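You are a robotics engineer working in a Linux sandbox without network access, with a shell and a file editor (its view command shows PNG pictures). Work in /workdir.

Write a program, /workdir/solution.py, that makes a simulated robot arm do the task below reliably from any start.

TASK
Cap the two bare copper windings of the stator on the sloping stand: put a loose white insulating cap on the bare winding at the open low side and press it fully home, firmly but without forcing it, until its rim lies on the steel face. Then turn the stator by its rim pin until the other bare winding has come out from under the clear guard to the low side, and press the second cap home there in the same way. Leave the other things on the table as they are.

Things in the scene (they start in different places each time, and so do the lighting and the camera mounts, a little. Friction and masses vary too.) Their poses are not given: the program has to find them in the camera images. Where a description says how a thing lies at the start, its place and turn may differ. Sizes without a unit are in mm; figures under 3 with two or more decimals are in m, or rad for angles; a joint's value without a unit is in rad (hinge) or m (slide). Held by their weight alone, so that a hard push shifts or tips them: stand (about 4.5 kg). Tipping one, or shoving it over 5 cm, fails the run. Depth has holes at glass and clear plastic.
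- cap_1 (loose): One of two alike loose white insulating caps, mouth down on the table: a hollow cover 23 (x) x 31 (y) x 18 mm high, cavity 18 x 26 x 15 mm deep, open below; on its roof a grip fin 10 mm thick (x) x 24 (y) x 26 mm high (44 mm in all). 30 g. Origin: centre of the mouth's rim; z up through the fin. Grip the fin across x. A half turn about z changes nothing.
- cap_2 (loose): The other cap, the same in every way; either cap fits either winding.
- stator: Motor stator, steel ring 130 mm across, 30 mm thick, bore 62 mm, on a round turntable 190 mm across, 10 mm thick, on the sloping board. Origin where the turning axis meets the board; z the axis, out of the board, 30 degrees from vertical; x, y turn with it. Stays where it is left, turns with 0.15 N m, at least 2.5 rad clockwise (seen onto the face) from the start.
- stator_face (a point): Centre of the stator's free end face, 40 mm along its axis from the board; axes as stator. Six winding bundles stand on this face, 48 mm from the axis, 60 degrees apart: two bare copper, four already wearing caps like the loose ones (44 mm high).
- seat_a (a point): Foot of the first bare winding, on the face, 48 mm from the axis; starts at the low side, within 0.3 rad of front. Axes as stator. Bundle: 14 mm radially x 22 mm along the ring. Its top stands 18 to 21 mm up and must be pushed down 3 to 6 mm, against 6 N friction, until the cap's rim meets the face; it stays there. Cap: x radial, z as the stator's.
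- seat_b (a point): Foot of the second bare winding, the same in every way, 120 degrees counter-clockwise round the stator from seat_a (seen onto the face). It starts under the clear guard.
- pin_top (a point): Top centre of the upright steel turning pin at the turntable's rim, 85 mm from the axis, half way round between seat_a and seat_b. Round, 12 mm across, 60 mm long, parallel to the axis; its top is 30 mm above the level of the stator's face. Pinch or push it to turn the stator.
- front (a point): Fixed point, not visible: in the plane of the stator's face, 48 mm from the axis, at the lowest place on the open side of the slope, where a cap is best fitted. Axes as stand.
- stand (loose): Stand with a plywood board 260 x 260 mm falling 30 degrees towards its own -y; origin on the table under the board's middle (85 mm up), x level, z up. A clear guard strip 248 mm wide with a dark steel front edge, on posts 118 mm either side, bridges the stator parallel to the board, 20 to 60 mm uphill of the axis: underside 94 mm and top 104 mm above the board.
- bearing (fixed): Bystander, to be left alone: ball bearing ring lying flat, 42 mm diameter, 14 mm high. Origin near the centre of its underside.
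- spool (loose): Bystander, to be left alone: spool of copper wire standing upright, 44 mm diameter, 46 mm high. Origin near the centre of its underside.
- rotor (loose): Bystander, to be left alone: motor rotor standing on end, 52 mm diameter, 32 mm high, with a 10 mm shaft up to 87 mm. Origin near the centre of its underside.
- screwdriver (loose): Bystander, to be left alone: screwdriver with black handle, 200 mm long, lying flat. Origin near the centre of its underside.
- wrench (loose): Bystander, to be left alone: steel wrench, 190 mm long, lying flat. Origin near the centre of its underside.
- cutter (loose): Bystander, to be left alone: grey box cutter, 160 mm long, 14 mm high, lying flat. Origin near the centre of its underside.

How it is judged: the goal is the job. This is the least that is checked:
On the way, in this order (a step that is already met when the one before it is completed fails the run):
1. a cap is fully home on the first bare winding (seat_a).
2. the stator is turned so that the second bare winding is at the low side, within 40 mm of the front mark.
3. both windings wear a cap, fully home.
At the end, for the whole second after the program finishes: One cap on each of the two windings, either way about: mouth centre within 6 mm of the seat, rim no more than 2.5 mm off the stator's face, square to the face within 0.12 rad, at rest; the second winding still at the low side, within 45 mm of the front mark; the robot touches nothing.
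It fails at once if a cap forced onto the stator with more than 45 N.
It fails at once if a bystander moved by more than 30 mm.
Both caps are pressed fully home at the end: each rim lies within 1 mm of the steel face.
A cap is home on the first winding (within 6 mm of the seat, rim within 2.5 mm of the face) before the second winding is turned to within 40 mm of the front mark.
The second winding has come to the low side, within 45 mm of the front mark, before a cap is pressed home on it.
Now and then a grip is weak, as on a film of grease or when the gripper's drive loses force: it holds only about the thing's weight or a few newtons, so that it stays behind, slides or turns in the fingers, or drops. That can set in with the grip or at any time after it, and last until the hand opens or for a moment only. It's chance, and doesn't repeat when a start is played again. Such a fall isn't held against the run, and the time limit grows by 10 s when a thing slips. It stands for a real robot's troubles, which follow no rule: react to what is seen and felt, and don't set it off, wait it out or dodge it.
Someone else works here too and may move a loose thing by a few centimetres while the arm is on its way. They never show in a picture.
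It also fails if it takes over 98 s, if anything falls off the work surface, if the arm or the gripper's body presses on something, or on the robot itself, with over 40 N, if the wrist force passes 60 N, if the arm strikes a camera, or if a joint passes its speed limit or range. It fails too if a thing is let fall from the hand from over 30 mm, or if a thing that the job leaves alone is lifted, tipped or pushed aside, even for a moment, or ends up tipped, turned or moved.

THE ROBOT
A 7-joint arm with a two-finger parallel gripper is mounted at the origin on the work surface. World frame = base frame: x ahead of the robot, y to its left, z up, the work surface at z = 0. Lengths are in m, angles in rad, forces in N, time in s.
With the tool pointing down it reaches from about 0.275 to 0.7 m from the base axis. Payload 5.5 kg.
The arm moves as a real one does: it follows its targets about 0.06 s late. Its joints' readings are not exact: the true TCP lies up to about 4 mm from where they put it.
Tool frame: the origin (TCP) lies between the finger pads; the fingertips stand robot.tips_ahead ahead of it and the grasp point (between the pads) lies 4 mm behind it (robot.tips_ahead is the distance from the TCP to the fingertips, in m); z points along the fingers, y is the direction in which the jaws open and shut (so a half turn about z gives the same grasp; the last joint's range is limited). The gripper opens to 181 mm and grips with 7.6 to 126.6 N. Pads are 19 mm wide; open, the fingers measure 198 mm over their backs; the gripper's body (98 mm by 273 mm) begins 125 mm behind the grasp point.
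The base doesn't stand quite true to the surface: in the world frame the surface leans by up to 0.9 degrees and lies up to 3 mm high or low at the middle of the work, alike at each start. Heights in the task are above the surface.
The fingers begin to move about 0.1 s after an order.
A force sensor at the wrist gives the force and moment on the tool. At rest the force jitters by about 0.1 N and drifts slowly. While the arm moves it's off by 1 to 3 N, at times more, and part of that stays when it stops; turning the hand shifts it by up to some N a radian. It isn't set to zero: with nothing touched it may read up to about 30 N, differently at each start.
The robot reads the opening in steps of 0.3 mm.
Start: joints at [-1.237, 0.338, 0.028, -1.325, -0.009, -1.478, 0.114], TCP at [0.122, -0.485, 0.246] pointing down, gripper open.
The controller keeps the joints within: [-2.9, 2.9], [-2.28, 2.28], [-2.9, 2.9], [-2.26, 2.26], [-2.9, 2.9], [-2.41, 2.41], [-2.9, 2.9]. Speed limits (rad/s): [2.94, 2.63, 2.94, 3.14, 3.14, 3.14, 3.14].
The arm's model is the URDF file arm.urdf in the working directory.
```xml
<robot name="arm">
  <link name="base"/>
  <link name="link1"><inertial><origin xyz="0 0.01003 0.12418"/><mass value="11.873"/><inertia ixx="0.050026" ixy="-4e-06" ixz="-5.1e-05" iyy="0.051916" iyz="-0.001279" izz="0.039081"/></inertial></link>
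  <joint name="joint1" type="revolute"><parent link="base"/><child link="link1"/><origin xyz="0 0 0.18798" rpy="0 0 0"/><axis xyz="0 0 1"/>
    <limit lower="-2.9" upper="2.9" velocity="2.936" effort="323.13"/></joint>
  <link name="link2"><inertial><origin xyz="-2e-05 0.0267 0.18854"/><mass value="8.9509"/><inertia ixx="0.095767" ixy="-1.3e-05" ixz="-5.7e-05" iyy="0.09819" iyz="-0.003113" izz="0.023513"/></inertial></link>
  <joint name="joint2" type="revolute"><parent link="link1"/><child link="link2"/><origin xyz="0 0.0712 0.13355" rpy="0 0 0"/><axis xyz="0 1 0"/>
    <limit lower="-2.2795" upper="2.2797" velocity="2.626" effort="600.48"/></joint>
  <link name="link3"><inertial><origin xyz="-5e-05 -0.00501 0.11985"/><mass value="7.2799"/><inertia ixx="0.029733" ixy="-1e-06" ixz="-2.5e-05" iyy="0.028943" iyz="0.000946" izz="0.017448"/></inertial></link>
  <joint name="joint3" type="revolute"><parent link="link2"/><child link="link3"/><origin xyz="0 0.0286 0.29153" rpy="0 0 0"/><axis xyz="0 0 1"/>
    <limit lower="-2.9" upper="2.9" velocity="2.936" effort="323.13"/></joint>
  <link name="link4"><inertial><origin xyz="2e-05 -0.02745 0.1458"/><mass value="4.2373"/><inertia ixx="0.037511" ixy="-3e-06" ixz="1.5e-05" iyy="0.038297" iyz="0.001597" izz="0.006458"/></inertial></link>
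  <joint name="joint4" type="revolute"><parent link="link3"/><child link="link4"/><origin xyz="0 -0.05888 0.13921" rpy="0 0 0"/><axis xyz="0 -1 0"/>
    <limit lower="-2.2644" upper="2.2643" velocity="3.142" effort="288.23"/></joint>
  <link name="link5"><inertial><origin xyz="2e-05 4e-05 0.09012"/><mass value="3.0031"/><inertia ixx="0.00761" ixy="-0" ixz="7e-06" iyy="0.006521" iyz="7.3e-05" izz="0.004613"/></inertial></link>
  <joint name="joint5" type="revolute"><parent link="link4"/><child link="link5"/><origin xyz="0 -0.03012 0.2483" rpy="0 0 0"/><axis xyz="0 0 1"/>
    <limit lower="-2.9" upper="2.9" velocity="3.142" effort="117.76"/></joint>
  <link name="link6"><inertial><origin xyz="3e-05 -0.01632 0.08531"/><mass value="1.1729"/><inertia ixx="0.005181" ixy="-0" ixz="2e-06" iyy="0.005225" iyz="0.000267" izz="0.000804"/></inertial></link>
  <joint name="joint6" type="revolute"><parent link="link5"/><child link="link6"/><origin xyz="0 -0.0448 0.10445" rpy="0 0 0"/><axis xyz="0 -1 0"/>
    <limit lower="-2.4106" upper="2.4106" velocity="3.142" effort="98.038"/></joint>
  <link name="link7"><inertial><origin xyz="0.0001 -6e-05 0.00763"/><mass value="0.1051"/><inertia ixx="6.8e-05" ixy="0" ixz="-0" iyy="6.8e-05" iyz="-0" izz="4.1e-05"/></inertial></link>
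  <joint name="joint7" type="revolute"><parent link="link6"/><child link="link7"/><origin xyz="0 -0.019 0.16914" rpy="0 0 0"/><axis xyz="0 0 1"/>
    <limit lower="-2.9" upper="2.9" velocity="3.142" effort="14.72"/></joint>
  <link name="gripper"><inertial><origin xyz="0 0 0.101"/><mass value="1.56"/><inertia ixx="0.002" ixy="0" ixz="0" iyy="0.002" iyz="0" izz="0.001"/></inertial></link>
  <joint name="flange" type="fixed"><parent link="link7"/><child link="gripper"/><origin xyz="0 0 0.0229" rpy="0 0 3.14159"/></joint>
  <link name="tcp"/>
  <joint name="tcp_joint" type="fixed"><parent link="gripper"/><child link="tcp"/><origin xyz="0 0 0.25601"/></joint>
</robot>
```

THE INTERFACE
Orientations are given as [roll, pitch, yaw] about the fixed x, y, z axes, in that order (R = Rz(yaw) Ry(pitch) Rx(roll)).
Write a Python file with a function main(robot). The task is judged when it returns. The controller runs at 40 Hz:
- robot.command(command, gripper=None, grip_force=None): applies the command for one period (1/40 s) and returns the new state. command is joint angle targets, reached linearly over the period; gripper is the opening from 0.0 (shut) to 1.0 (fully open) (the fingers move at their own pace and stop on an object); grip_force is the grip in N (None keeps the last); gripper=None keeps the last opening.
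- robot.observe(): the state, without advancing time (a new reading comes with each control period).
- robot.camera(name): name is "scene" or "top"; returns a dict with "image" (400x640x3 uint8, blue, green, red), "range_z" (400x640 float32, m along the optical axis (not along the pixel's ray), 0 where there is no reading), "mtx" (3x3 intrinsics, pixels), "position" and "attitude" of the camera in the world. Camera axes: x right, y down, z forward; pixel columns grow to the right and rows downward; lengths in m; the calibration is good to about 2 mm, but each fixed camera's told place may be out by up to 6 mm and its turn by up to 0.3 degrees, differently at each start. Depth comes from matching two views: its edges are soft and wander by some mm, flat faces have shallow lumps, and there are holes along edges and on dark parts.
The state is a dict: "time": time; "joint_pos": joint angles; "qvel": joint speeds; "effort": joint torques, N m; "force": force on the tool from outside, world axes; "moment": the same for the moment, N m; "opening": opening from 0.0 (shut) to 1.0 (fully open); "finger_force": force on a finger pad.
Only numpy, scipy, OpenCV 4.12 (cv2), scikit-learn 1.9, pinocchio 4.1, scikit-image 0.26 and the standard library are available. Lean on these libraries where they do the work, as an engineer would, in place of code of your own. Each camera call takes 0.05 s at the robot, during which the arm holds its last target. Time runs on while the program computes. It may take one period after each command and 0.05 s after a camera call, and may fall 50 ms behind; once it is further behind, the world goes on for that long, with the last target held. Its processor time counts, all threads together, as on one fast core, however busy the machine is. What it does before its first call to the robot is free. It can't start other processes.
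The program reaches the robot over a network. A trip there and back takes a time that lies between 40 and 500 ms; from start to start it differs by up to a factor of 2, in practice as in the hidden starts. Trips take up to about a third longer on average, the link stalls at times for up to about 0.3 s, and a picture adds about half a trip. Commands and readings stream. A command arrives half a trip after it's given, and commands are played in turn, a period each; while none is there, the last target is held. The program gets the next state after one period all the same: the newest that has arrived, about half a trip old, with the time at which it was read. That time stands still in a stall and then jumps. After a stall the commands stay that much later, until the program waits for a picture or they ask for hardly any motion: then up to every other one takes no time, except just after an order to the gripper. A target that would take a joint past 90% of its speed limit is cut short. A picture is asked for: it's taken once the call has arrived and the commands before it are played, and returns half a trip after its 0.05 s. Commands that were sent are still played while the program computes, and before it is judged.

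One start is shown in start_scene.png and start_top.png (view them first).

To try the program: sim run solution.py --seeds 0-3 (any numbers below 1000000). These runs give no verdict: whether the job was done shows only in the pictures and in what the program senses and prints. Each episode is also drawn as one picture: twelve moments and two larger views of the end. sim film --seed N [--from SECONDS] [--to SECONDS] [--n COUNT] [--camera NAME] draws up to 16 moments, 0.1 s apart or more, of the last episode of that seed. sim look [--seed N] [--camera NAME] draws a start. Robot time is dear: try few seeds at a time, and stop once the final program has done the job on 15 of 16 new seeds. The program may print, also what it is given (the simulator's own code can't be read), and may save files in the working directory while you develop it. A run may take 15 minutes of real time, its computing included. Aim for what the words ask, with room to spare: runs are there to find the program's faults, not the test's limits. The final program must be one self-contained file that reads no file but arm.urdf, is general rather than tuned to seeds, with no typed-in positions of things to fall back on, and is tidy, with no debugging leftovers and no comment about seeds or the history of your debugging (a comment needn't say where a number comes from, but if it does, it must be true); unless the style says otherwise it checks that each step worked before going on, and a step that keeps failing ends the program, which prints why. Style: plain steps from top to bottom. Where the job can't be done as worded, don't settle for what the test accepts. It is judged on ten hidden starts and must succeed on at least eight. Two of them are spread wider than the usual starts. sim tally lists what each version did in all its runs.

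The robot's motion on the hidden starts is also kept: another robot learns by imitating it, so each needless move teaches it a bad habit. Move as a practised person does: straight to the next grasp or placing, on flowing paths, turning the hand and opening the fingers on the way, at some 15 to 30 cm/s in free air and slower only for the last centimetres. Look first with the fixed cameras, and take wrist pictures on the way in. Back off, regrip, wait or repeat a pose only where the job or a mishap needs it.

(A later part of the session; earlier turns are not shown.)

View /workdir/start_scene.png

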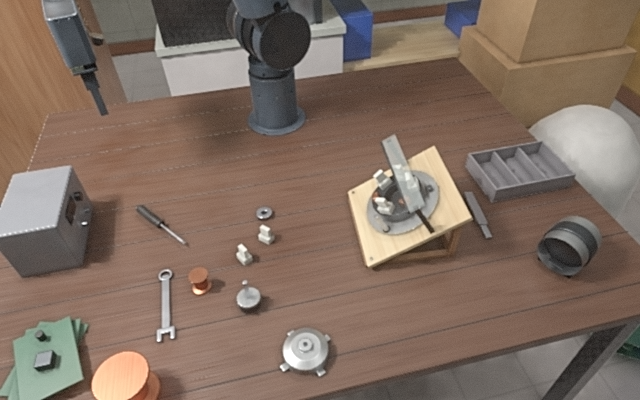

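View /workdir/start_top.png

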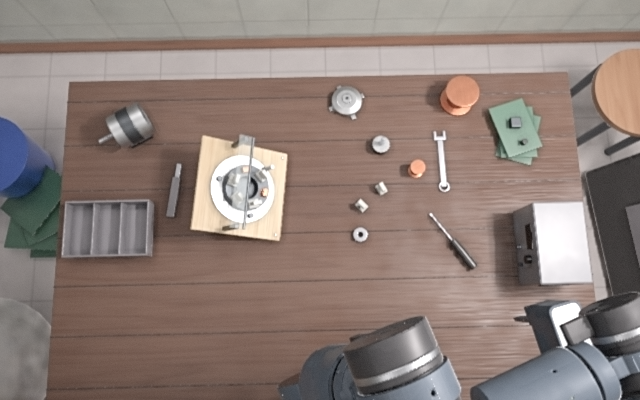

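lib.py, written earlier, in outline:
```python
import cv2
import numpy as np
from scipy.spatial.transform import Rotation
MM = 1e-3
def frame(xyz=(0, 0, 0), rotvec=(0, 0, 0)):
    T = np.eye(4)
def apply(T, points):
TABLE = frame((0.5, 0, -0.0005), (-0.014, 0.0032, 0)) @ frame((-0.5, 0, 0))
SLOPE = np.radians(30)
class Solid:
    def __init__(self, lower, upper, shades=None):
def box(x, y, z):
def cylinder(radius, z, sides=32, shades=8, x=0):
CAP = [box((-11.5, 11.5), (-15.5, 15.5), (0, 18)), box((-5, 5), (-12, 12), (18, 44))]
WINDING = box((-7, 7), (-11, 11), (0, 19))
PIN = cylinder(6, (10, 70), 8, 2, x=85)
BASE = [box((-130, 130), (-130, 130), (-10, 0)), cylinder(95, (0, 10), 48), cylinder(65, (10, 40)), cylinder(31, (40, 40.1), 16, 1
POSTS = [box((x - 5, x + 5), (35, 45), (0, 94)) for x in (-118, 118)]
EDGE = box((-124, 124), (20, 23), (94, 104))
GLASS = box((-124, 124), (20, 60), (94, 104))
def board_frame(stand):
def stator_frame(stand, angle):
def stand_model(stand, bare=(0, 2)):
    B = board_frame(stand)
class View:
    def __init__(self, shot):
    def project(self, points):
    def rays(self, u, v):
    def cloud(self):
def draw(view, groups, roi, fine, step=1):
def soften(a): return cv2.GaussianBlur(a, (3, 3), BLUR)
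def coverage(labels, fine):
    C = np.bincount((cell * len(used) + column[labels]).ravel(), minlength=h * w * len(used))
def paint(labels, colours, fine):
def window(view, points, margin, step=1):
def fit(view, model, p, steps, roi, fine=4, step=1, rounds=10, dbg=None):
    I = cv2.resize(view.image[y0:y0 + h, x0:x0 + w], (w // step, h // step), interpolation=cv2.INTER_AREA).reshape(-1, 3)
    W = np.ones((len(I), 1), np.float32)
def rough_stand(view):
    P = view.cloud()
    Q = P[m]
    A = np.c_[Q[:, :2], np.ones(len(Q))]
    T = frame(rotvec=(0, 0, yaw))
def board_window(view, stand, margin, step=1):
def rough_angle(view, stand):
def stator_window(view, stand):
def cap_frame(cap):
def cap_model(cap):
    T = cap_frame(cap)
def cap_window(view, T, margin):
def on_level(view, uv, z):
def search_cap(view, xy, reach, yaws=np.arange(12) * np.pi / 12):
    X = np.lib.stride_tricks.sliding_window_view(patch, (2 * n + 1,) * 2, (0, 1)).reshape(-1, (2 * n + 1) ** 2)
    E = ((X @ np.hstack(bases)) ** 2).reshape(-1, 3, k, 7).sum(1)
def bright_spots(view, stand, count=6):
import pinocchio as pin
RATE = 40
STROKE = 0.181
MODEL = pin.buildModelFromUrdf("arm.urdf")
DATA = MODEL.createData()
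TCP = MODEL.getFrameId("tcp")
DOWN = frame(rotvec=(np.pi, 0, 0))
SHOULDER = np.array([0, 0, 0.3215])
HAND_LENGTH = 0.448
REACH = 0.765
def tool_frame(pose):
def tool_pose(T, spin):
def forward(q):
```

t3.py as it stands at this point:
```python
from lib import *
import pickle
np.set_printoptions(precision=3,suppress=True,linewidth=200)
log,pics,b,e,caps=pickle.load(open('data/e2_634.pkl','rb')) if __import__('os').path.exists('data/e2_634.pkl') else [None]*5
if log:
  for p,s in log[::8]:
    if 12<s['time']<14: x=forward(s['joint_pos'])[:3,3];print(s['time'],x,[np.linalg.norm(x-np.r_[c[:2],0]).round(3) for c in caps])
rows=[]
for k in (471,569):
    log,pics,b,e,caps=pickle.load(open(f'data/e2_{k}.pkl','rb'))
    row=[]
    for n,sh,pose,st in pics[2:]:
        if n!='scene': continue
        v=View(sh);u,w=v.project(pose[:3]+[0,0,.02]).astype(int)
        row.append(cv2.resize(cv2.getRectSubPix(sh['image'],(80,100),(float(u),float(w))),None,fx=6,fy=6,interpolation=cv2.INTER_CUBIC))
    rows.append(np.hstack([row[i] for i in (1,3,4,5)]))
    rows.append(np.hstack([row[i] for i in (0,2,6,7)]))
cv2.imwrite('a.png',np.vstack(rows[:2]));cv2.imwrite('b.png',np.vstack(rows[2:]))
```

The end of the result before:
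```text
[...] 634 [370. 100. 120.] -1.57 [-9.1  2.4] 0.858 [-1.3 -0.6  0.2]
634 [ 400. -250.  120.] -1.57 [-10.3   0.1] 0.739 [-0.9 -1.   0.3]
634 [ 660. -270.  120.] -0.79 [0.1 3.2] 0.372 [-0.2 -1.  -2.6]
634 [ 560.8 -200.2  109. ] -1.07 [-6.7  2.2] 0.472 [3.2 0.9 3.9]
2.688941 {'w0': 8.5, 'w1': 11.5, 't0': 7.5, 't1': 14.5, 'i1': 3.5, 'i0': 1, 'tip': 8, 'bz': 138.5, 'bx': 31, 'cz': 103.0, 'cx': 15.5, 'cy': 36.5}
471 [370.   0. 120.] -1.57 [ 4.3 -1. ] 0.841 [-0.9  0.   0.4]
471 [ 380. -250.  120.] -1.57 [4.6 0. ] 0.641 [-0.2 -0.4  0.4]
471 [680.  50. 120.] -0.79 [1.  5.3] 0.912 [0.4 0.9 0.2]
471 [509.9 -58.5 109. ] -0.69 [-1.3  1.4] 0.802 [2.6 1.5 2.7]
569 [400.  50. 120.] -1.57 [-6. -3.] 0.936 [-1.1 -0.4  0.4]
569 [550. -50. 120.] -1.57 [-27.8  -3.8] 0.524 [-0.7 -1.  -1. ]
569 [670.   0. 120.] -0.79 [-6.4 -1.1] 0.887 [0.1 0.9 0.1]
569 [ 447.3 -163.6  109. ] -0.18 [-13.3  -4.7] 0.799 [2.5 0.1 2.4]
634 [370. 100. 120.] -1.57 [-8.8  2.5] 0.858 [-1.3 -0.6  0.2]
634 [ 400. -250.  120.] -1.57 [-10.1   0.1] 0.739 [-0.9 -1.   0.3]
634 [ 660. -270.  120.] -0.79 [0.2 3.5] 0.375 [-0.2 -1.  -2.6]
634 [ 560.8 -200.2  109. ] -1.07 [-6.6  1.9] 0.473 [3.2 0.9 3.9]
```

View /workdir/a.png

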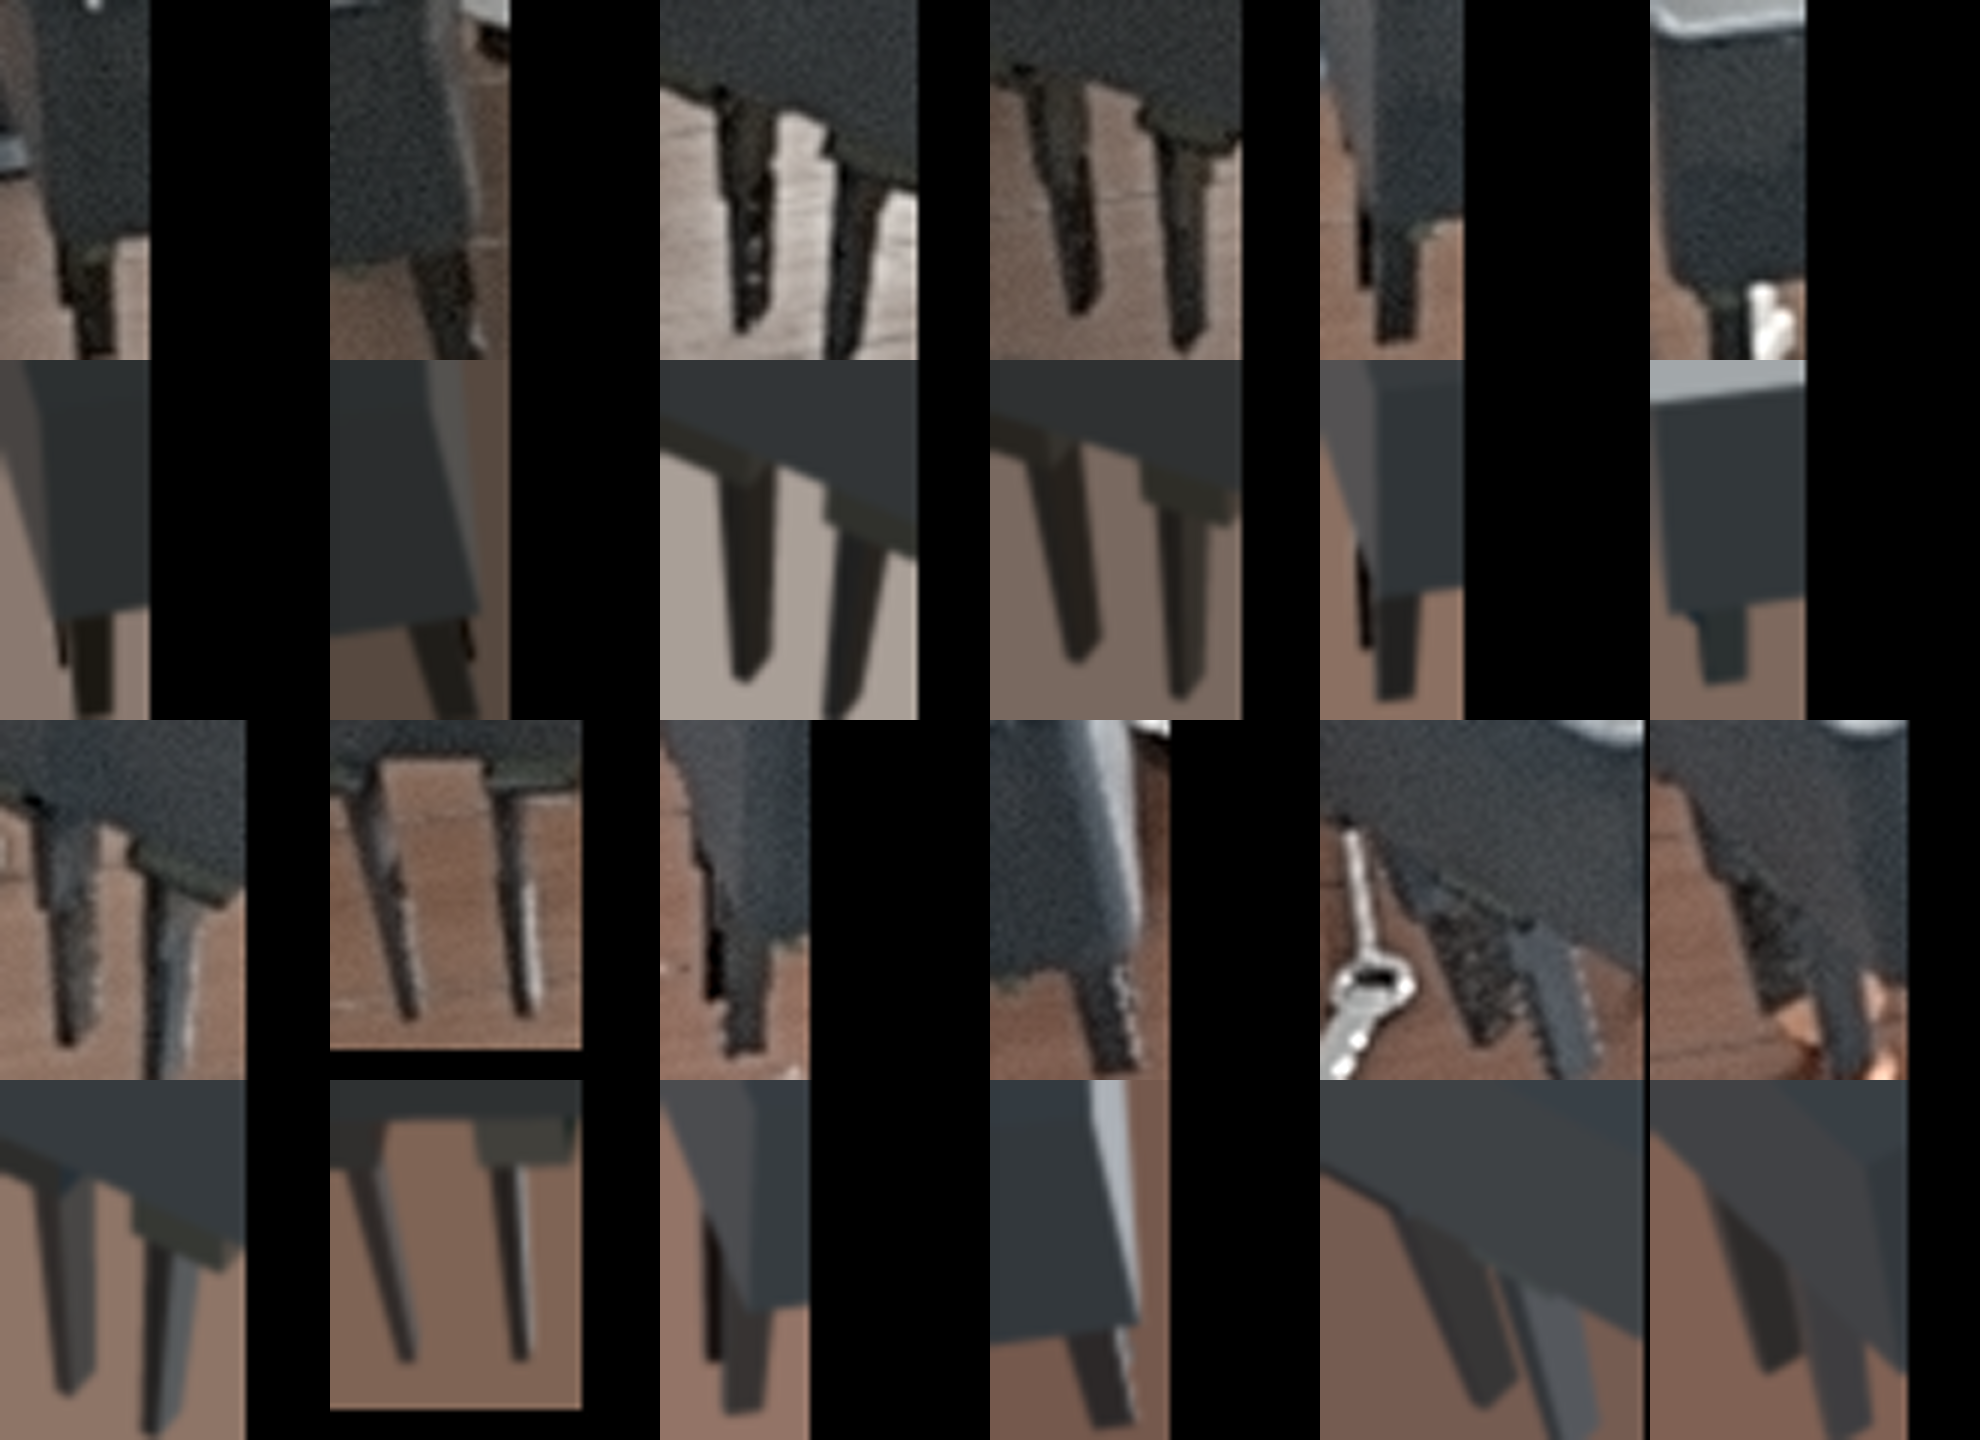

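```bash
cd /workdir; cat > t3.py <<'E'
from lib import *
import pickle
np.set_printoptions(precision=2,suppress=True,linewidth=200)
log,pics,b,e,caps=pickle.load(open('data/e2_569.pkl','rb'))
for n,sh,pose,st in pics: print(n,st['time'],(forward(st['joint_pos'])[:3,3]-pose[:3])*1000, np.abs(st['qvel']).max())
t0=[p[3]['time'] for p in pics]
T=t0[8]
for p,s in log:
    if T+.7<s['time']<T+6.6: print(round(s['time'],3),p[:3]*1000,(forward(s['joint_pos'])[:3,3]-p[:3])*1000,round(s['opening']*181,1),round(s['finger_force'],1),s['force'],s['moment'])
E
python t3.py | awk 'NR<20 || NR%3==0'
```

```text
top 0.1667 [-0. -0.  0.] 0.001184119626326313
scene 0.3917 [-0. -0. -0.] 0.00098932378805551
scene 3.4417 [-1.05 -0.39  0.44] 0.038191552051844734
top 3.6583 [-0.3  -0.59  0.57] 0.011566413651008797
scene 12.6667 [-0.72 -0.99 -1.04] 0.020784683029652633
top 12.8917 [-0.26 -0.77 -0.82] 0.009874432514057431
scene 22.275 [0.06 0.91 0.06] 0.04082270057006166
top 22.5 [-0.04  0.61  0.21] 0.00797693192948221
scene 32.4583 [2.48 0.11 2.43] 0.01147450927887204
top 32.7 [ 1.04 -0.06  1.55] 0.009665001677216855
scene 35.0833 [-0.29 -0.33 -0.13] 0.0009556907769796617
scene 37.9917 [-0.7   2.99 -0.33] 0.0019814324684914284
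top 38.225 [-0.44  1.1  -0.53] 0.010457845867872932
scene 39.3417 [ 0.19 -0.27 -0.35] 0.0011244380710428025
scene 48.6833 [1.27 0.07 1.91] 0.0010296909749642458
33.175 [ 447.3  -163.61   77.34] [ 1.38 -0.04 23.64] 40.2 0.0 [  1.09 -10.47  -0.72] [-0.65 -0.1   0.17]
33.2 [ 447.3  -163.61   73.83] [ 1.35 -0.14 24.59] 40.2 0.0 [  0.64 -11.66  -1.24] [-0.75 -0.07  0.17]
33.225 [ 447.3  -163.61   70.44] [ 1.26 -0.11 25.01] 40.2 0.0 [ 0.36 -9.99 -0.49] [-0.67 -0.08  0.16]
33.25 [ 447.3  -163.61   67.21] [ 1.09 -0.07 24.96] 40.2 0.0 [ 0.7  -9.55  0.29] [-0.69 -0.06  0.18]
33.3 [ 447.3  -163.61   61.33] [ 0.59 -0.14 23.62] 40.2 0.0 [  1.03 -11.1   -0.92] [-0.69 -0.08  0.17]
33.375 [ 447.3  -163.61   54.09] [-0.23 -0.12 19.47] 40.2 0.0 [ -1.19 -12.04  -0.65] [-0.7  -0.03  0.2 ]
33.45 [ 447.3  -163.61   48.47] [-0.97  0.07 14.6 ] 40.2 0.0 [ -0.94 -11.87  -1.55] [-0.73 -0.07  0.19]
33.525 [ 447.3  -163.61   43.82] [-1.33  0.23 10.88] 40.2 0.0 [ -0.57 -11.12  -2.  ] [-0.7  -0.06  0.18]
33.6 [ 447.3  -163.61   39.79] [-1.09  0.26  8.89] 40.2 0.0 [  0.89 -10.74  -1.83] [-0.68 -0.05  0.18]
33.675 [ 447.3  -163.61   36.72] [-0.48  0.17  7.66] 40.2 0.0 [  0.41 -11.82  -1.95] [-0.72 -0.07  0.19]
33.75 [ 447.3  -163.61   34.89] [0.03 0.1  5.9 ] 40.2 0.0 [  0.51 -11.6   -1.55] [-0.69 -0.07  0.18]
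33.825 [ 447.3  -163.61   34.15] [0.1  0.11 3.45] 40.2 0.0 [  0.48 -11.51  -1.97] [-0.68 -0.09  0.16]
33.892 [ 447.3  -163.61   34.  ] [-0.09  0.18  1.41] 40.2 0.0 [ -0.09 -11.13  -2.08] [-0.68 -0.06  0.19]
33.942 [ 447.3  -163.61   34.  ] [-0.21  0.22  0.4 ] 40.2 0.0 [  0.35 -11.21  -1.69] [-0.69 -0.06  0.18]
33.942 [ 447.3  -163.61   34.  ] [-0.21  0.22  0.4 ] 40.2 0.0 [  0.35 -11.21  -1.69] [-0.69 -0.06  0.18]
34.125 [ 447.3  -163.61   34.  ] [-0.18 -0.05 -0.13] 40.2 0.0 [  0.51 -10.43  -1.29] [-0.65 -0.09  0.17]
34.2 [ 447.3  -163.61   34.  ] [-0.24 -0.2  -0.13] 40.2 0.0 [  0.6  -10.58  -1.09] [-0.67 -0.08  0.16]
34.275 [ 447.3  -163.61   34.  ] [-0.27 -0.29 -0.13] 39.1 0.0 [  0.58 -10.53  -1.33] [-0.67 -0.08  0.16]
34.35 [ 447.3  -163.61   34.  ] [-0.28 -0.32 -0.13] 28.2 0.0 [  0.56 -10.59  -1.27] [-0.67 -0.08  0.16]
34.425 [ 447.3  -163.61   34.  ] [-0.28 -0.33 -0.13] 12.7 0.0 [  0.47 -10.64  -1.45] [-0.67 -0.07  0.16]
34.5 [ 447.3  -163.61   34.  ] [-0.28 -0.33 -0.13] 10.0 15.0 [  0.52 -10.52  -1.6 ] [-0.67 -0.07  0.16]
34.575 [ 447.3  -163.61   34.  ] [-0.28 -0.33 -0.13] 10.0 15.0 [  0.52 -10.67  -1.73] [-0.68 -0.07  0.18]
34.65 [ 447.3  -163.61   34.  ] [-0.28 -0.33 -0.13] 10.0 15.0 [  0.58 -10.71  -1.56] [-0.67 -0.07  0.17]
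34.717 [ 447.3  -163.61   34.  ] [-0.28 -0.33 -0.13] 10.0 15.0 [  0.46 -10.55  -1.61] [-0.67 -0.07  0.17]
34.792 [ 447.3  -163.61   34.  ] [-0.28 -0.33 -0.13] 10.0 15.0 [  0.46 -10.62  -1.66] [-0.66 -0.07  0.17]
35.1 [ 447.3  -163.61   34.  ] [-0.28 -0.33 -0.13] 10.0 15.0 [  0.41 -10.65  -1.64] [-0.66 -0.07  0.17]
35.175 [ 447.3  -163.61   34.2 ] [-0.29 -0.33 -0.34] 10.0 15.0 [  0.48 -10.57  -1.6 ] [-0.66 -0.07  0.17]
35.258 [ 447.3  -163.61   35.81] [-0.29 -0.33 -1.95] 10.0 15.0 [  0.59 -10.69  -1.48] [-0.68 -0.08  0.17]
35.325 [ 447.3  -163.61   40.58] [-0.28 -0.33 -6.71] 10.0 15.0 [  0.53 -10.67  -1.64] [-0.66 -0.06  0.17]
35.408 [ 447.3  -163.61   49.48] [ -0.29  -0.33 -15.61] 10.0 15.0 [  0.59 -10.47  -1.66] [-0.67 -0.07  0.17]
35.483 [ 447.3  -163.61   62.  ] [ -2.92   0.23 -27.07] 10.0 15.0 [  2.6  -11.38  -3.25] [-0.71 -0.17  0.18]
35.558 [ 447.3  -163.61   76.51] [ -7.42   1.31 -36.07] 10.0 15.0 [ -1.35 -12.24  -3.96] [-0.69  0.08  0.2 ]
35.633 [ 447.3  -163.61   91.5 ] [ -6.69   1.55 -39.27] 10.0 15.0 [ -0.02 -11.37  -3.69] [-0.73 -0.11  0.19]
35.708 [ 447.36 -163.36  106.33] [ -5.26   1.33 -38.99] 10.0 15.0 [ -0.34 -11.08  -1.45] [-0.69 -0.09  0.19]
35.775 [ 447.89 -161.44  119.99] [ -4.9   -0.52 -38.46] 10.0 15.0 [ -0.38 -10.78  -2.53] [-0.73 -0.08  0.18]
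35.858 [ 449.46 -155.75  131.01] [ -5.81  -5.94 -32.21] 10.0 15.0 [  0.99 -10.88  -1.82] [-0.71 -0.07  0.19]
35.933 [ 452.38 -145.12  138.59] [ -8.17 -15.93 -25.24] 10.0 15.0 [  0.57 -11.06  -1.19] [-0.71 -0.06  0.17]
36.008 [ 456.49 -130.16  143.14] [-11.08 -29.13 -17.06] 10.0 15.0 [  0.63 -12.27  -0.93] [-0.93 -0.05  0.19]
36.083 [ 461.25 -112.82  146.03] [-13.19 -39.56 -10.88] 10.0 15.0 [  1.14 -10.76  -2.28] [-0.84 -0.07  0.17]
36.158 [466.17 -94.91 148.53] [-14.79 -45.57  -8.07] 10.0 15.0 [  0.62 -11.82  -1.58] [-0.92  0.01  0.16]
36.233 [471.1  -76.99 151.02] [-14.56 -46.58  -7.25] 10.0 15.0 [  0.46 -12.32  -0.62] [-0.86 -0.06  0.16]
36.308 [476.02 -59.07 153.5 ] [-14.18 -46.08  -7.43] 10.0 15.0 [ 0.78 -9.9  -1.71] [-0.83 -0.05  0.16]
36.383 [480.94 -41.15 155.99] [-14.19 -45.73  -7.53] 10.0 15.0 [  0.9  -12.72  -2.9 ] [-0.92 -0.03  0.16]
36.458 [485.87 -23.23 158.47] [-14.05 -45.77  -7.28] 10.0 15.0 [  0.7  -11.57  -2.3 ] [-0.95 -0.04  0.14]
36.533 [490.79  -5.31 160.96] [-13.76 -45.91  -6.72] 10.0 15.0 [ -0.91 -12.32  -0.61] [-1.   -0.    0.15]
36.608 [495.71  12.61 163.44] [-13.4  -46.04  -5.91] 10.0 15.0 [ -0.42 -12.95  -0.8 ] [-1.03  0.01  0.15]
36.675 [500.64  30.53 165.93] [-13.58 -48.13  -5.33] 10.0 15.0 [  0.03 -13.5   -1.76] [-1.08  0.02  0.14]
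36.758 [505.56  48.45 168.42] [-12.74 -46.23  -4.51] 10.0 15.0 [ -0.55 -12.01  -2.1 ] [-1.11  0.03  0.12]
36.833 [510.49  66.37 170.9 ] [-12.66 -46.27  -4.48] 10.0 15.0 [ -0.94 -12.48  -3.37] [-1.15  0.04  0.13]
36.908 [515.41  84.29 173.39] [-12.71 -46.3   -4.59] 10.0 15.0 [  0.56 -12.59  -2.25] [-1.2   0.01  0.09]
36.983 [520.33 102.21 175.87] [-13.26 -46.25  -4.65] 10.0 15.0 [  0.47 -11.95  -2.13] [-1.21  0.04  0.1 ]
37.05 [525.26 120.13 178.36] [-14.75 -48.16  -4.95] 10.0 15.0 [  0.01 -12.93  -2.11] [-1.23  0.04  0.11]
37.133 [530.14 137.89 180.82] [-15.3  -45.91  -4.65] 10.0 15.0 [ -0.07 -13.07  -3.17] [-1.27  0.08  0.11]
37.192 [534.64 154.26 183.09] [-15.81 -48.41  -4.99] 10.0 15.0 [ -0.37 -12.71  -0.8 ] [-1.31  0.05  0.09]
37.192 [538.19 167.19 184.89] [-19.36 -61.34  -6.78] 10.0 15.0 [ -0.37 -12.71  -0.8 ] [-1.31  0.05  0.09]
37.192 [540.41 175.28 186.01] [-21.58 -69.42  -7.9 ] 10.0 15.0 [ -0.37 -12.71  -0.8 ] [-1.31  0.05  0.09]
37.433 [541.39 178.84 186.5 ] [-11.92 -34.99  -4.48] 10.0 15.0 [ -0.09 -12.93  -2.23] [-1.36  0.07  0.08]
37.508 [541.62 179.69 186.62] [-11.79 -35.87  -4.71] 10.0 15.0 [  0.19 -13.13  -1.82] [-1.37  0.07  0.08]
38.242 [541.63 179.73 186.63] [-0.42  1.01 -0.54] 10.0 15.0 [ -0.24 -12.89  -2.02] [-1.42  0.09  0.07]
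38.325 [541.64 179.78 186.54] [-0.4   0.72 -0.48] 10.0 15.0 [ -0.06 -12.89  -2.4 ] [-1.42  0.09  0.08]
38.4 [541.69 180.18 185.84] [-0.44  0.21  0.21] 10.0 15.0 [ -0.18 -12.66  -2.53] [-1.4   0.09  0.09]
38.475 [541.84 181.36 183.78] [-0.51 -1.5   2.24] 10.0 15.0 [  0.13 -13.22  -2.66] [-1.45  0.08  0.06]
38.55 [542.13 183.57 179.93] [-0.67 -3.95  6.16] 10.0 15.0 [ -0.74 -13.39  -2.42] [-1.43  0.14  0.1 ]
38.617 [542.53 186.67 174.51] [ 0.23 -6.74 11.62] 10.0 15.0 [ -0.11 -13.85  -2.14] [-1.45  0.12  0.09]
38.7 [542.98 190.15 168.43] [ 2.84 -8.25 16.75] 10.0 15.0 [  0.09 -13.64  -1.73] [-1.39  0.12  0.07]
38.775 [543.38 193.25 163.02] [ 5.01 -8.16 18.59] 10.0 15.0 [  0.94 -13.69  -0.74] [-1.37 -0.01 -0.01]
38.85 [543.67 195.45 159.16] [ 3.58 -6.46 14.85] 10.0 15.0 [ -1.13 -12.94  -2.82] [-1.38  0.08  0.07]
38.925 [543.82 196.63 157.1 ] [ 1.3  -3.84  8.75] 10.0 15.0 [ -0.05 -12.9   -3.28] [-1.42  0.1   0.06]
38.992 [543.87 197.03 156.4 ] [ 0.17 -1.61  4.  ] 10.0 15.0 [ -0.11 -12.1   -3.24] [-1.44  0.12  0.09]
```

```bash
cd /workdir; python -c "import matplotlib" ; cat > plot.py <<'E'
import cv2,numpy as np
def plot(fn,rows,W=1800,H=200):
    ims=[]
    for name,series in rows:
        im=np.full((H,W,3),255,np.uint8)
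        t0=min(t.min() for t,_ in series);t1=max(t.max() for t,_ in series);lo=min(y.min() for _,y in series);hi=max(y.max() for _,y in series)+1e-9
        Y=lambda y:(H-8-(y-lo)/(hi-lo)*(H-16))
        if lo<0<hi: cv2.line(im,(0,int(Y(0))),(W,int(Y(0))),(200,200,200))
        for s in range(int(t0)+1,int(t1)+1): x=int((s-t0)/(t1-t0)*W);cv2.line(im,(x,0),(x,H),(230,230,230));cv2.putText(im,str(s),(x,H-2),0,.35,(90,90,90))
        for (t,y),c in zip(series,[(0,0,220),(0,150,0),(220,0,0),(0,0,0),(200,0,200)]):
            cv2.polylines(im,[np.c_[(t-t0)/(t1-t0)*W,Y(y)].astype(np.int32)],False,c,1,cv2.LINE_AA)
        cv2.putText(im,f'{name} [{lo:.3g},{hi:.3g}]',(5,15),0,.5,(0,0,0));im[-1]=0;ims.append(im)
    cv2.imwrite(fn,np.vstack(ims))
E
cat > t3.py <<'E'
from lib import *
from plot import plot
import pickle
np.set_printoptions(precision=2,suppress=True,linewidth=200)
log,pics,b,e,caps=pickle.load(open('data/e2_569.pkl','rb'))
q=log[0][1]['joint_pos'];Q=[]
for p,s in log: q=inverse(p,q);Q.append(q)
Q=np.array(Q);t=np.array([s['time'] for p,s in log]);Mq=np.array([s['joint_pos'] for p,s in log])
m=(t>30)&(t<45); i=np.flatnonzero(m); tt=i/40
d=7
rows=[]
for j in range(7): rows.append((f'j{j+1} err mrad, vel/100',[(tt,(Mq[i,j]-Q[i-d,j]).clip(-.015,.015)*1000),(tt,(Q[i-d,j]-Q[i-d-1,j])*40*10)]))
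X=np.array([forward(Mq[k])[:3,3]-log[k-d][0][:3] for k in i])@stator_frame(b,0)[:3,:3]*1000
rows.append(('rad,tan,ax',[(tt,X[:,k].clip(-5,5)) for k in range(3)]))
plot('a.png',rows)
E
python t3.py
```

View /workdir/a.png

```text
Traceback (most recent call last):
  File "<string>", line 1, in <module>
    import matplotlib
ModuleNotFoundError: No module named 'matplotlib'
```

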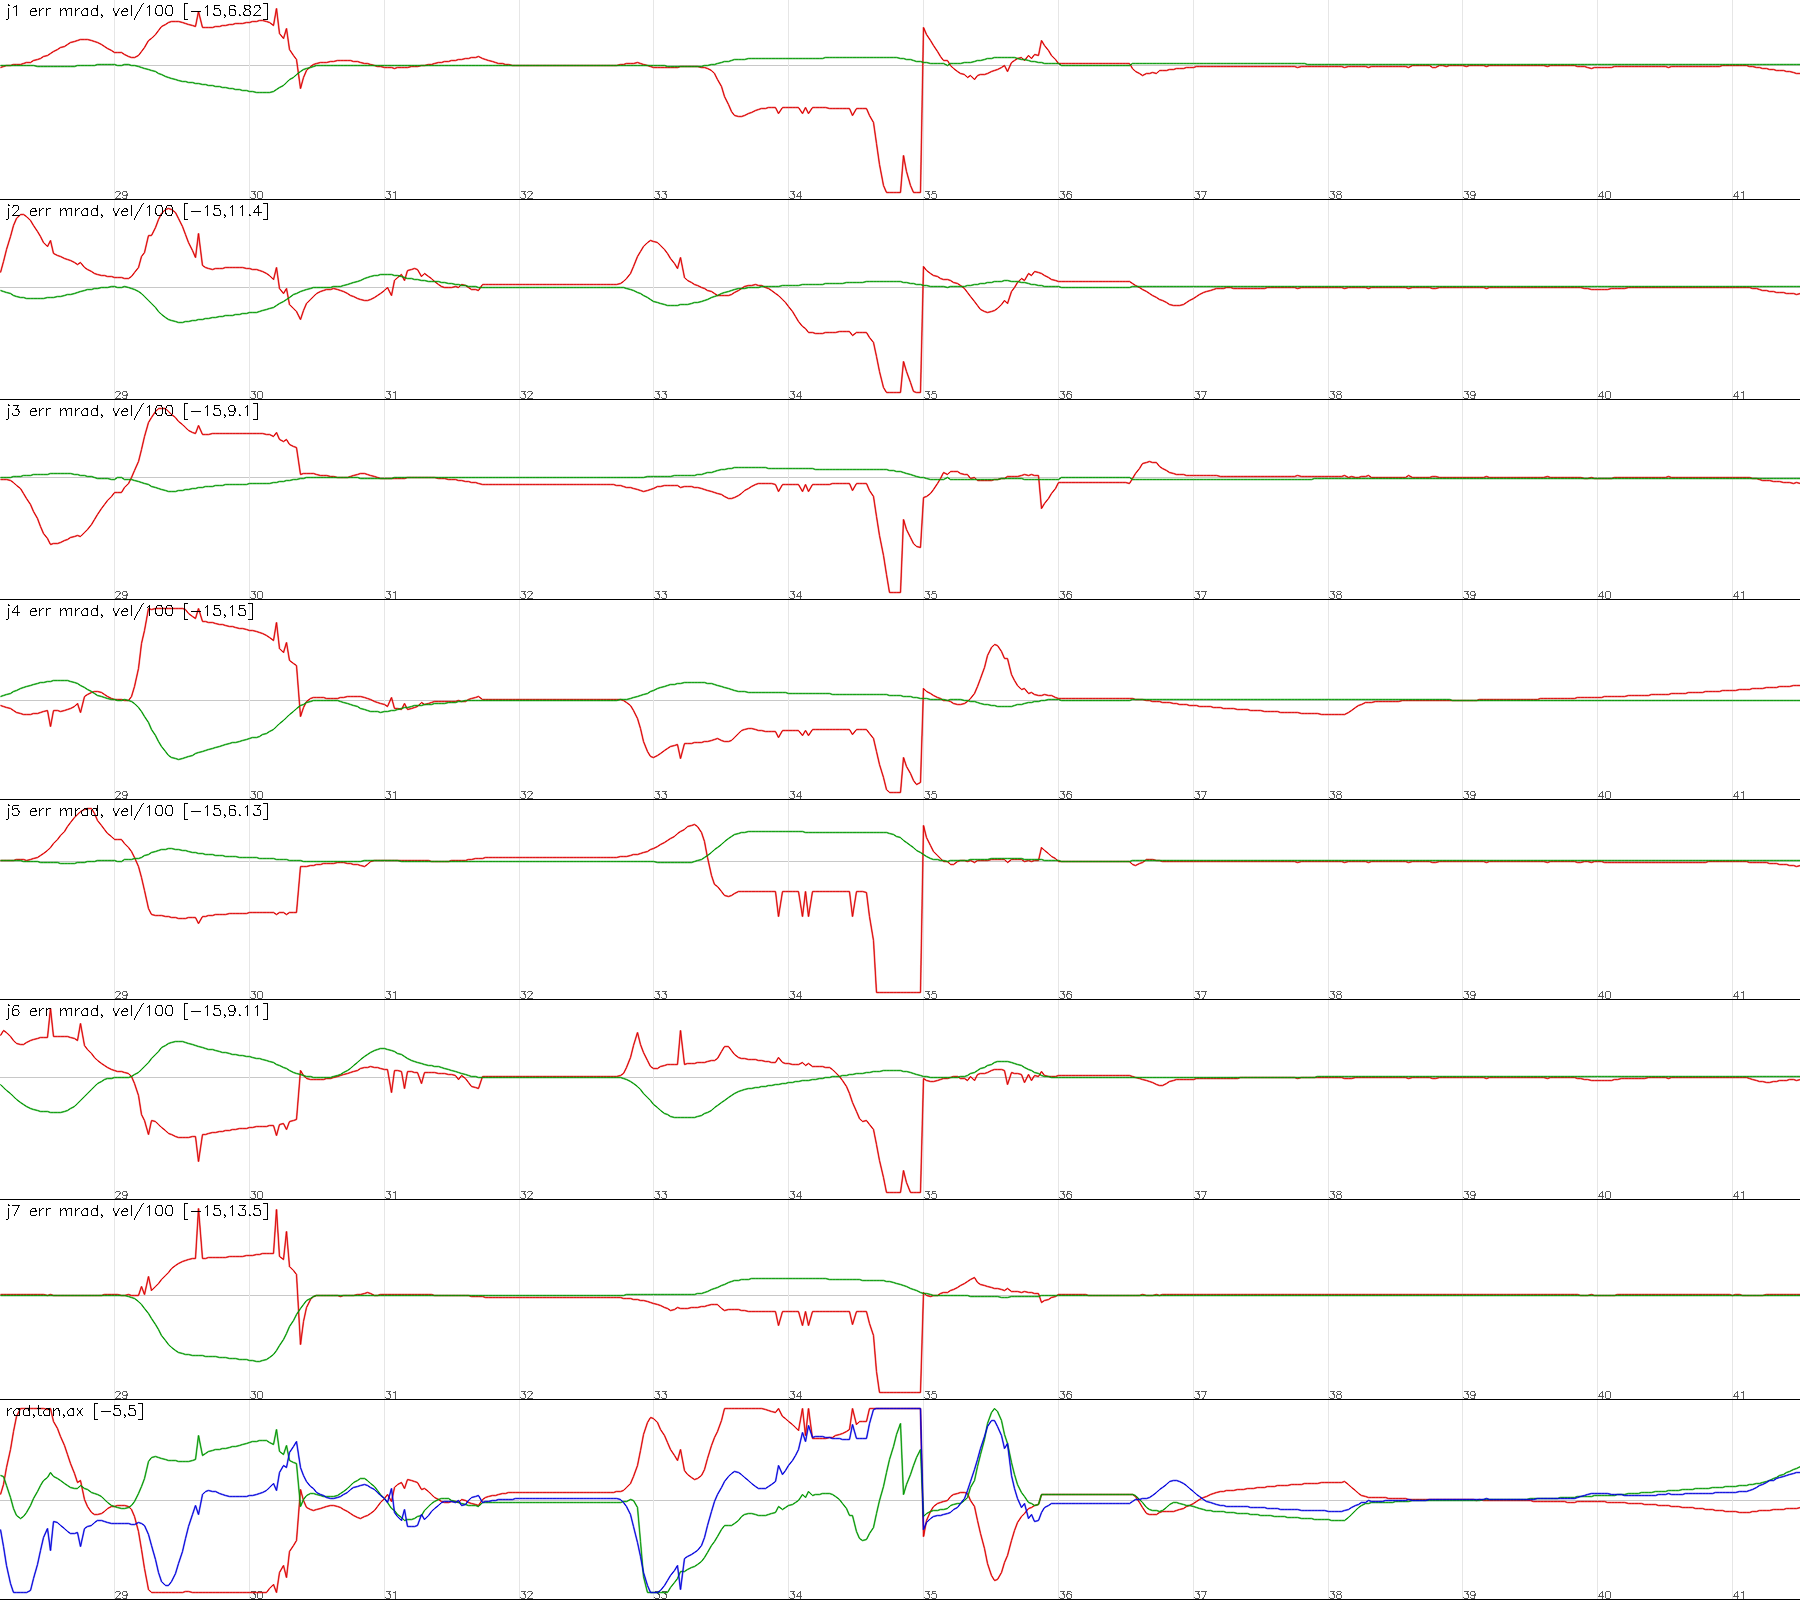

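```bash
cd /workdir; cat > t3.py <<'E'
from lib import *
from plot import plot
import pickle
np.set_printoptions(precision=2,suppress=True,linewidth=200)
rows=[]
for k in (471,569):
    log,pics,b,e,caps=pickle.load(open(f'data/e2_{k}.pkl','rb'))
    L=log[-370:]; S=stator_frame((b+e)/2,0); R=S[:3,:3]
    t=np.arange(len(L))/40
    F=np.array([s['force'] for p,s in L])@TABLE[:3,:3]@R; Mo=np.array([s['moment'] for p,s in L])@TABLE[:3,:3]@R
    X=np.array([apply(np.linalg.inv(S),forward(s['joint_pos'])[:3,3]) for p,s in L])*1000-[48,0,74]
    F-=F[110:140].mean(0);Mo-=Mo[110:140].mean(0)
    rows+=[('F',[(t,F[:,i]) for i in range(3)]),('M',[(t,Mo[:,i]) for i in range(3)]),('x',[(t,X[:,i]) for i in range(2)]+[(t,X[:,2]/5)])]
    for i in range(150,360,15):
        f,m=F[i:i+15].mean(0),Mo[i:i+15].mean(0); print(k,X[i+7],f,m*1000,np.array([-m[1],m[0]])/f[2]*1000)
plot('a.png',rows,H=260)
E
python t3.py
```

View /workdir/a.png

```text
471 [ 0.03  0.17 19.74] [-0.28  0.26  3.7 ] [-128.94  127.33   -7.17] [-34.44 -34.88]
471 [ 0.03  0.37 17.99] [-0.21 -0.9   5.85] [-433.1    59.35   -2.59] [-10.14 -74.02]
471 [-0.08  0.77 16.27] [ 0.43 -0.81  5.52] [-441.29  -94.57   -1.73] [ 17.12 -79.91]
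471 [-0.25  1.21 14.62] [ 0.56 -0.84  6.47] [-475.97  -63.11   -4.43] [  9.75 -73.54]
471 [-0.24  1.99 13.43] [-1.29  0.48 15.07] [-158.63  391.02  -19.36] [-25.95 -10.53]
471 [-0.21  3.15 12.17] [-1.59  3.16 19.01] [632.77 567.58 -32.62] [-29.85  33.28]
471 [-0.24  3.89 10.7 ] [-1.29  3.31 18.27] [752.53 398.34 -27.03] [-21.81  41.19]
471 [-0.05  3.36  8.47] [-0.71  3.11 16.58] [705.9  185.96 -19.29] [-11.22  42.59]
471 [-0.41  2.17  5.71] [-0.15  1.03  5.27] [145.43  32.93  -4.91] [-6.24 27.58]
471 [-0.13  0.32  2.82] [-0.13  0.22  0.16] [ 1.83 -2.68  1.71] [16.75 11.44]
471 [0.01 0.06 0.86] [-0.64 -0.64  5.79] [-236.16  233.52    5.71] [-40.34 -40.8 ]
471 [0.28 0.37 0.34] [-3.19 -3.46 24.42] [-1022.34   967.55    31.81] [-39.63 -41.87]
471 [ 0.55  0.45 -1.37] [-2.74 -3.61 25.26] [-1049.01   775.78    35.86] [-30.72 -41.53]
471 [ 0.74  0.4  -3.32] [-1.51 -3.6  23.19] [-986.78  441.76   30.7 ] [-19.05 -42.56]
569 [-0.08  0.09 19.44] [-0.02  0.09 -0.2 ] [  5.86 -16.66   0.1 ] [-83.24 -29.28]
569 [-0.1   0.23 17.86] [-0.   -0.87  5.38] [-346.35   25.52    3.24] [ -4.75 -64.41]
569 [-0.25  0.43 15.89] [ 0.54 -0.78  5.57] [-311.95 -151.33    4.62] [ 27.16 -55.98]
569 [-0.48  0.62 14.11] [ 0.97 -0.35  5.8 ] [-241.29 -216.13   -4.92] [ 37.23 -41.57]
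569 [-0.62  0.86 12.47] [ 0.58 -1.03 12.48] [-509.93  -99.87   -4.77] [  8.   -40.84]
569 [-0.39  1.88 11.58] [ 0.48 -0.97 24.1 ] [-402.38  -33.85  -12.51] [  1.4 -16.7]
569 [-1.37  2.65  9.67] [-2.73  2.66 18.76] [571.69 859.18 -13.92] [-45.8   30.48]
569 [-1.43  3.03  8.01] [-2.12  3.48 18.15] [734.86 677.4  -31.  ] [-37.33  40.49]
569 [-2.05  1.7   5.22] [-1.68  0.08  1.51] [-29.2 470.2 -25.1] [-311.65  -19.36]
569 [-1.35  0.37  2.69] [-6.91  0.7   1.25] [  85.05 2083.95  -79.86] [-1669.41    68.13]
569 [-1.38  0.35  0.8 ] [-7.26  0.54  1.21] [  55.44 2205.64  -81.76] [-1822.04    45.8 ]
569 [-1.41  0.34 -1.05] [-7.91 -0.74  6.44] [-221.87 2342.02  -80.16] [-363.71  -34.46]
569 [-1.31  1.09 -1.78] [-8.26 -3.21 20.39] [-807.19 2356.76  -13.2 ] [-115.6   -39.59]
569 [-1.34  0.85 -3.76] [-8.32 -4.02 20.04] [-1028.57  2349.99    40.49] [-117.26  -51.32]
```

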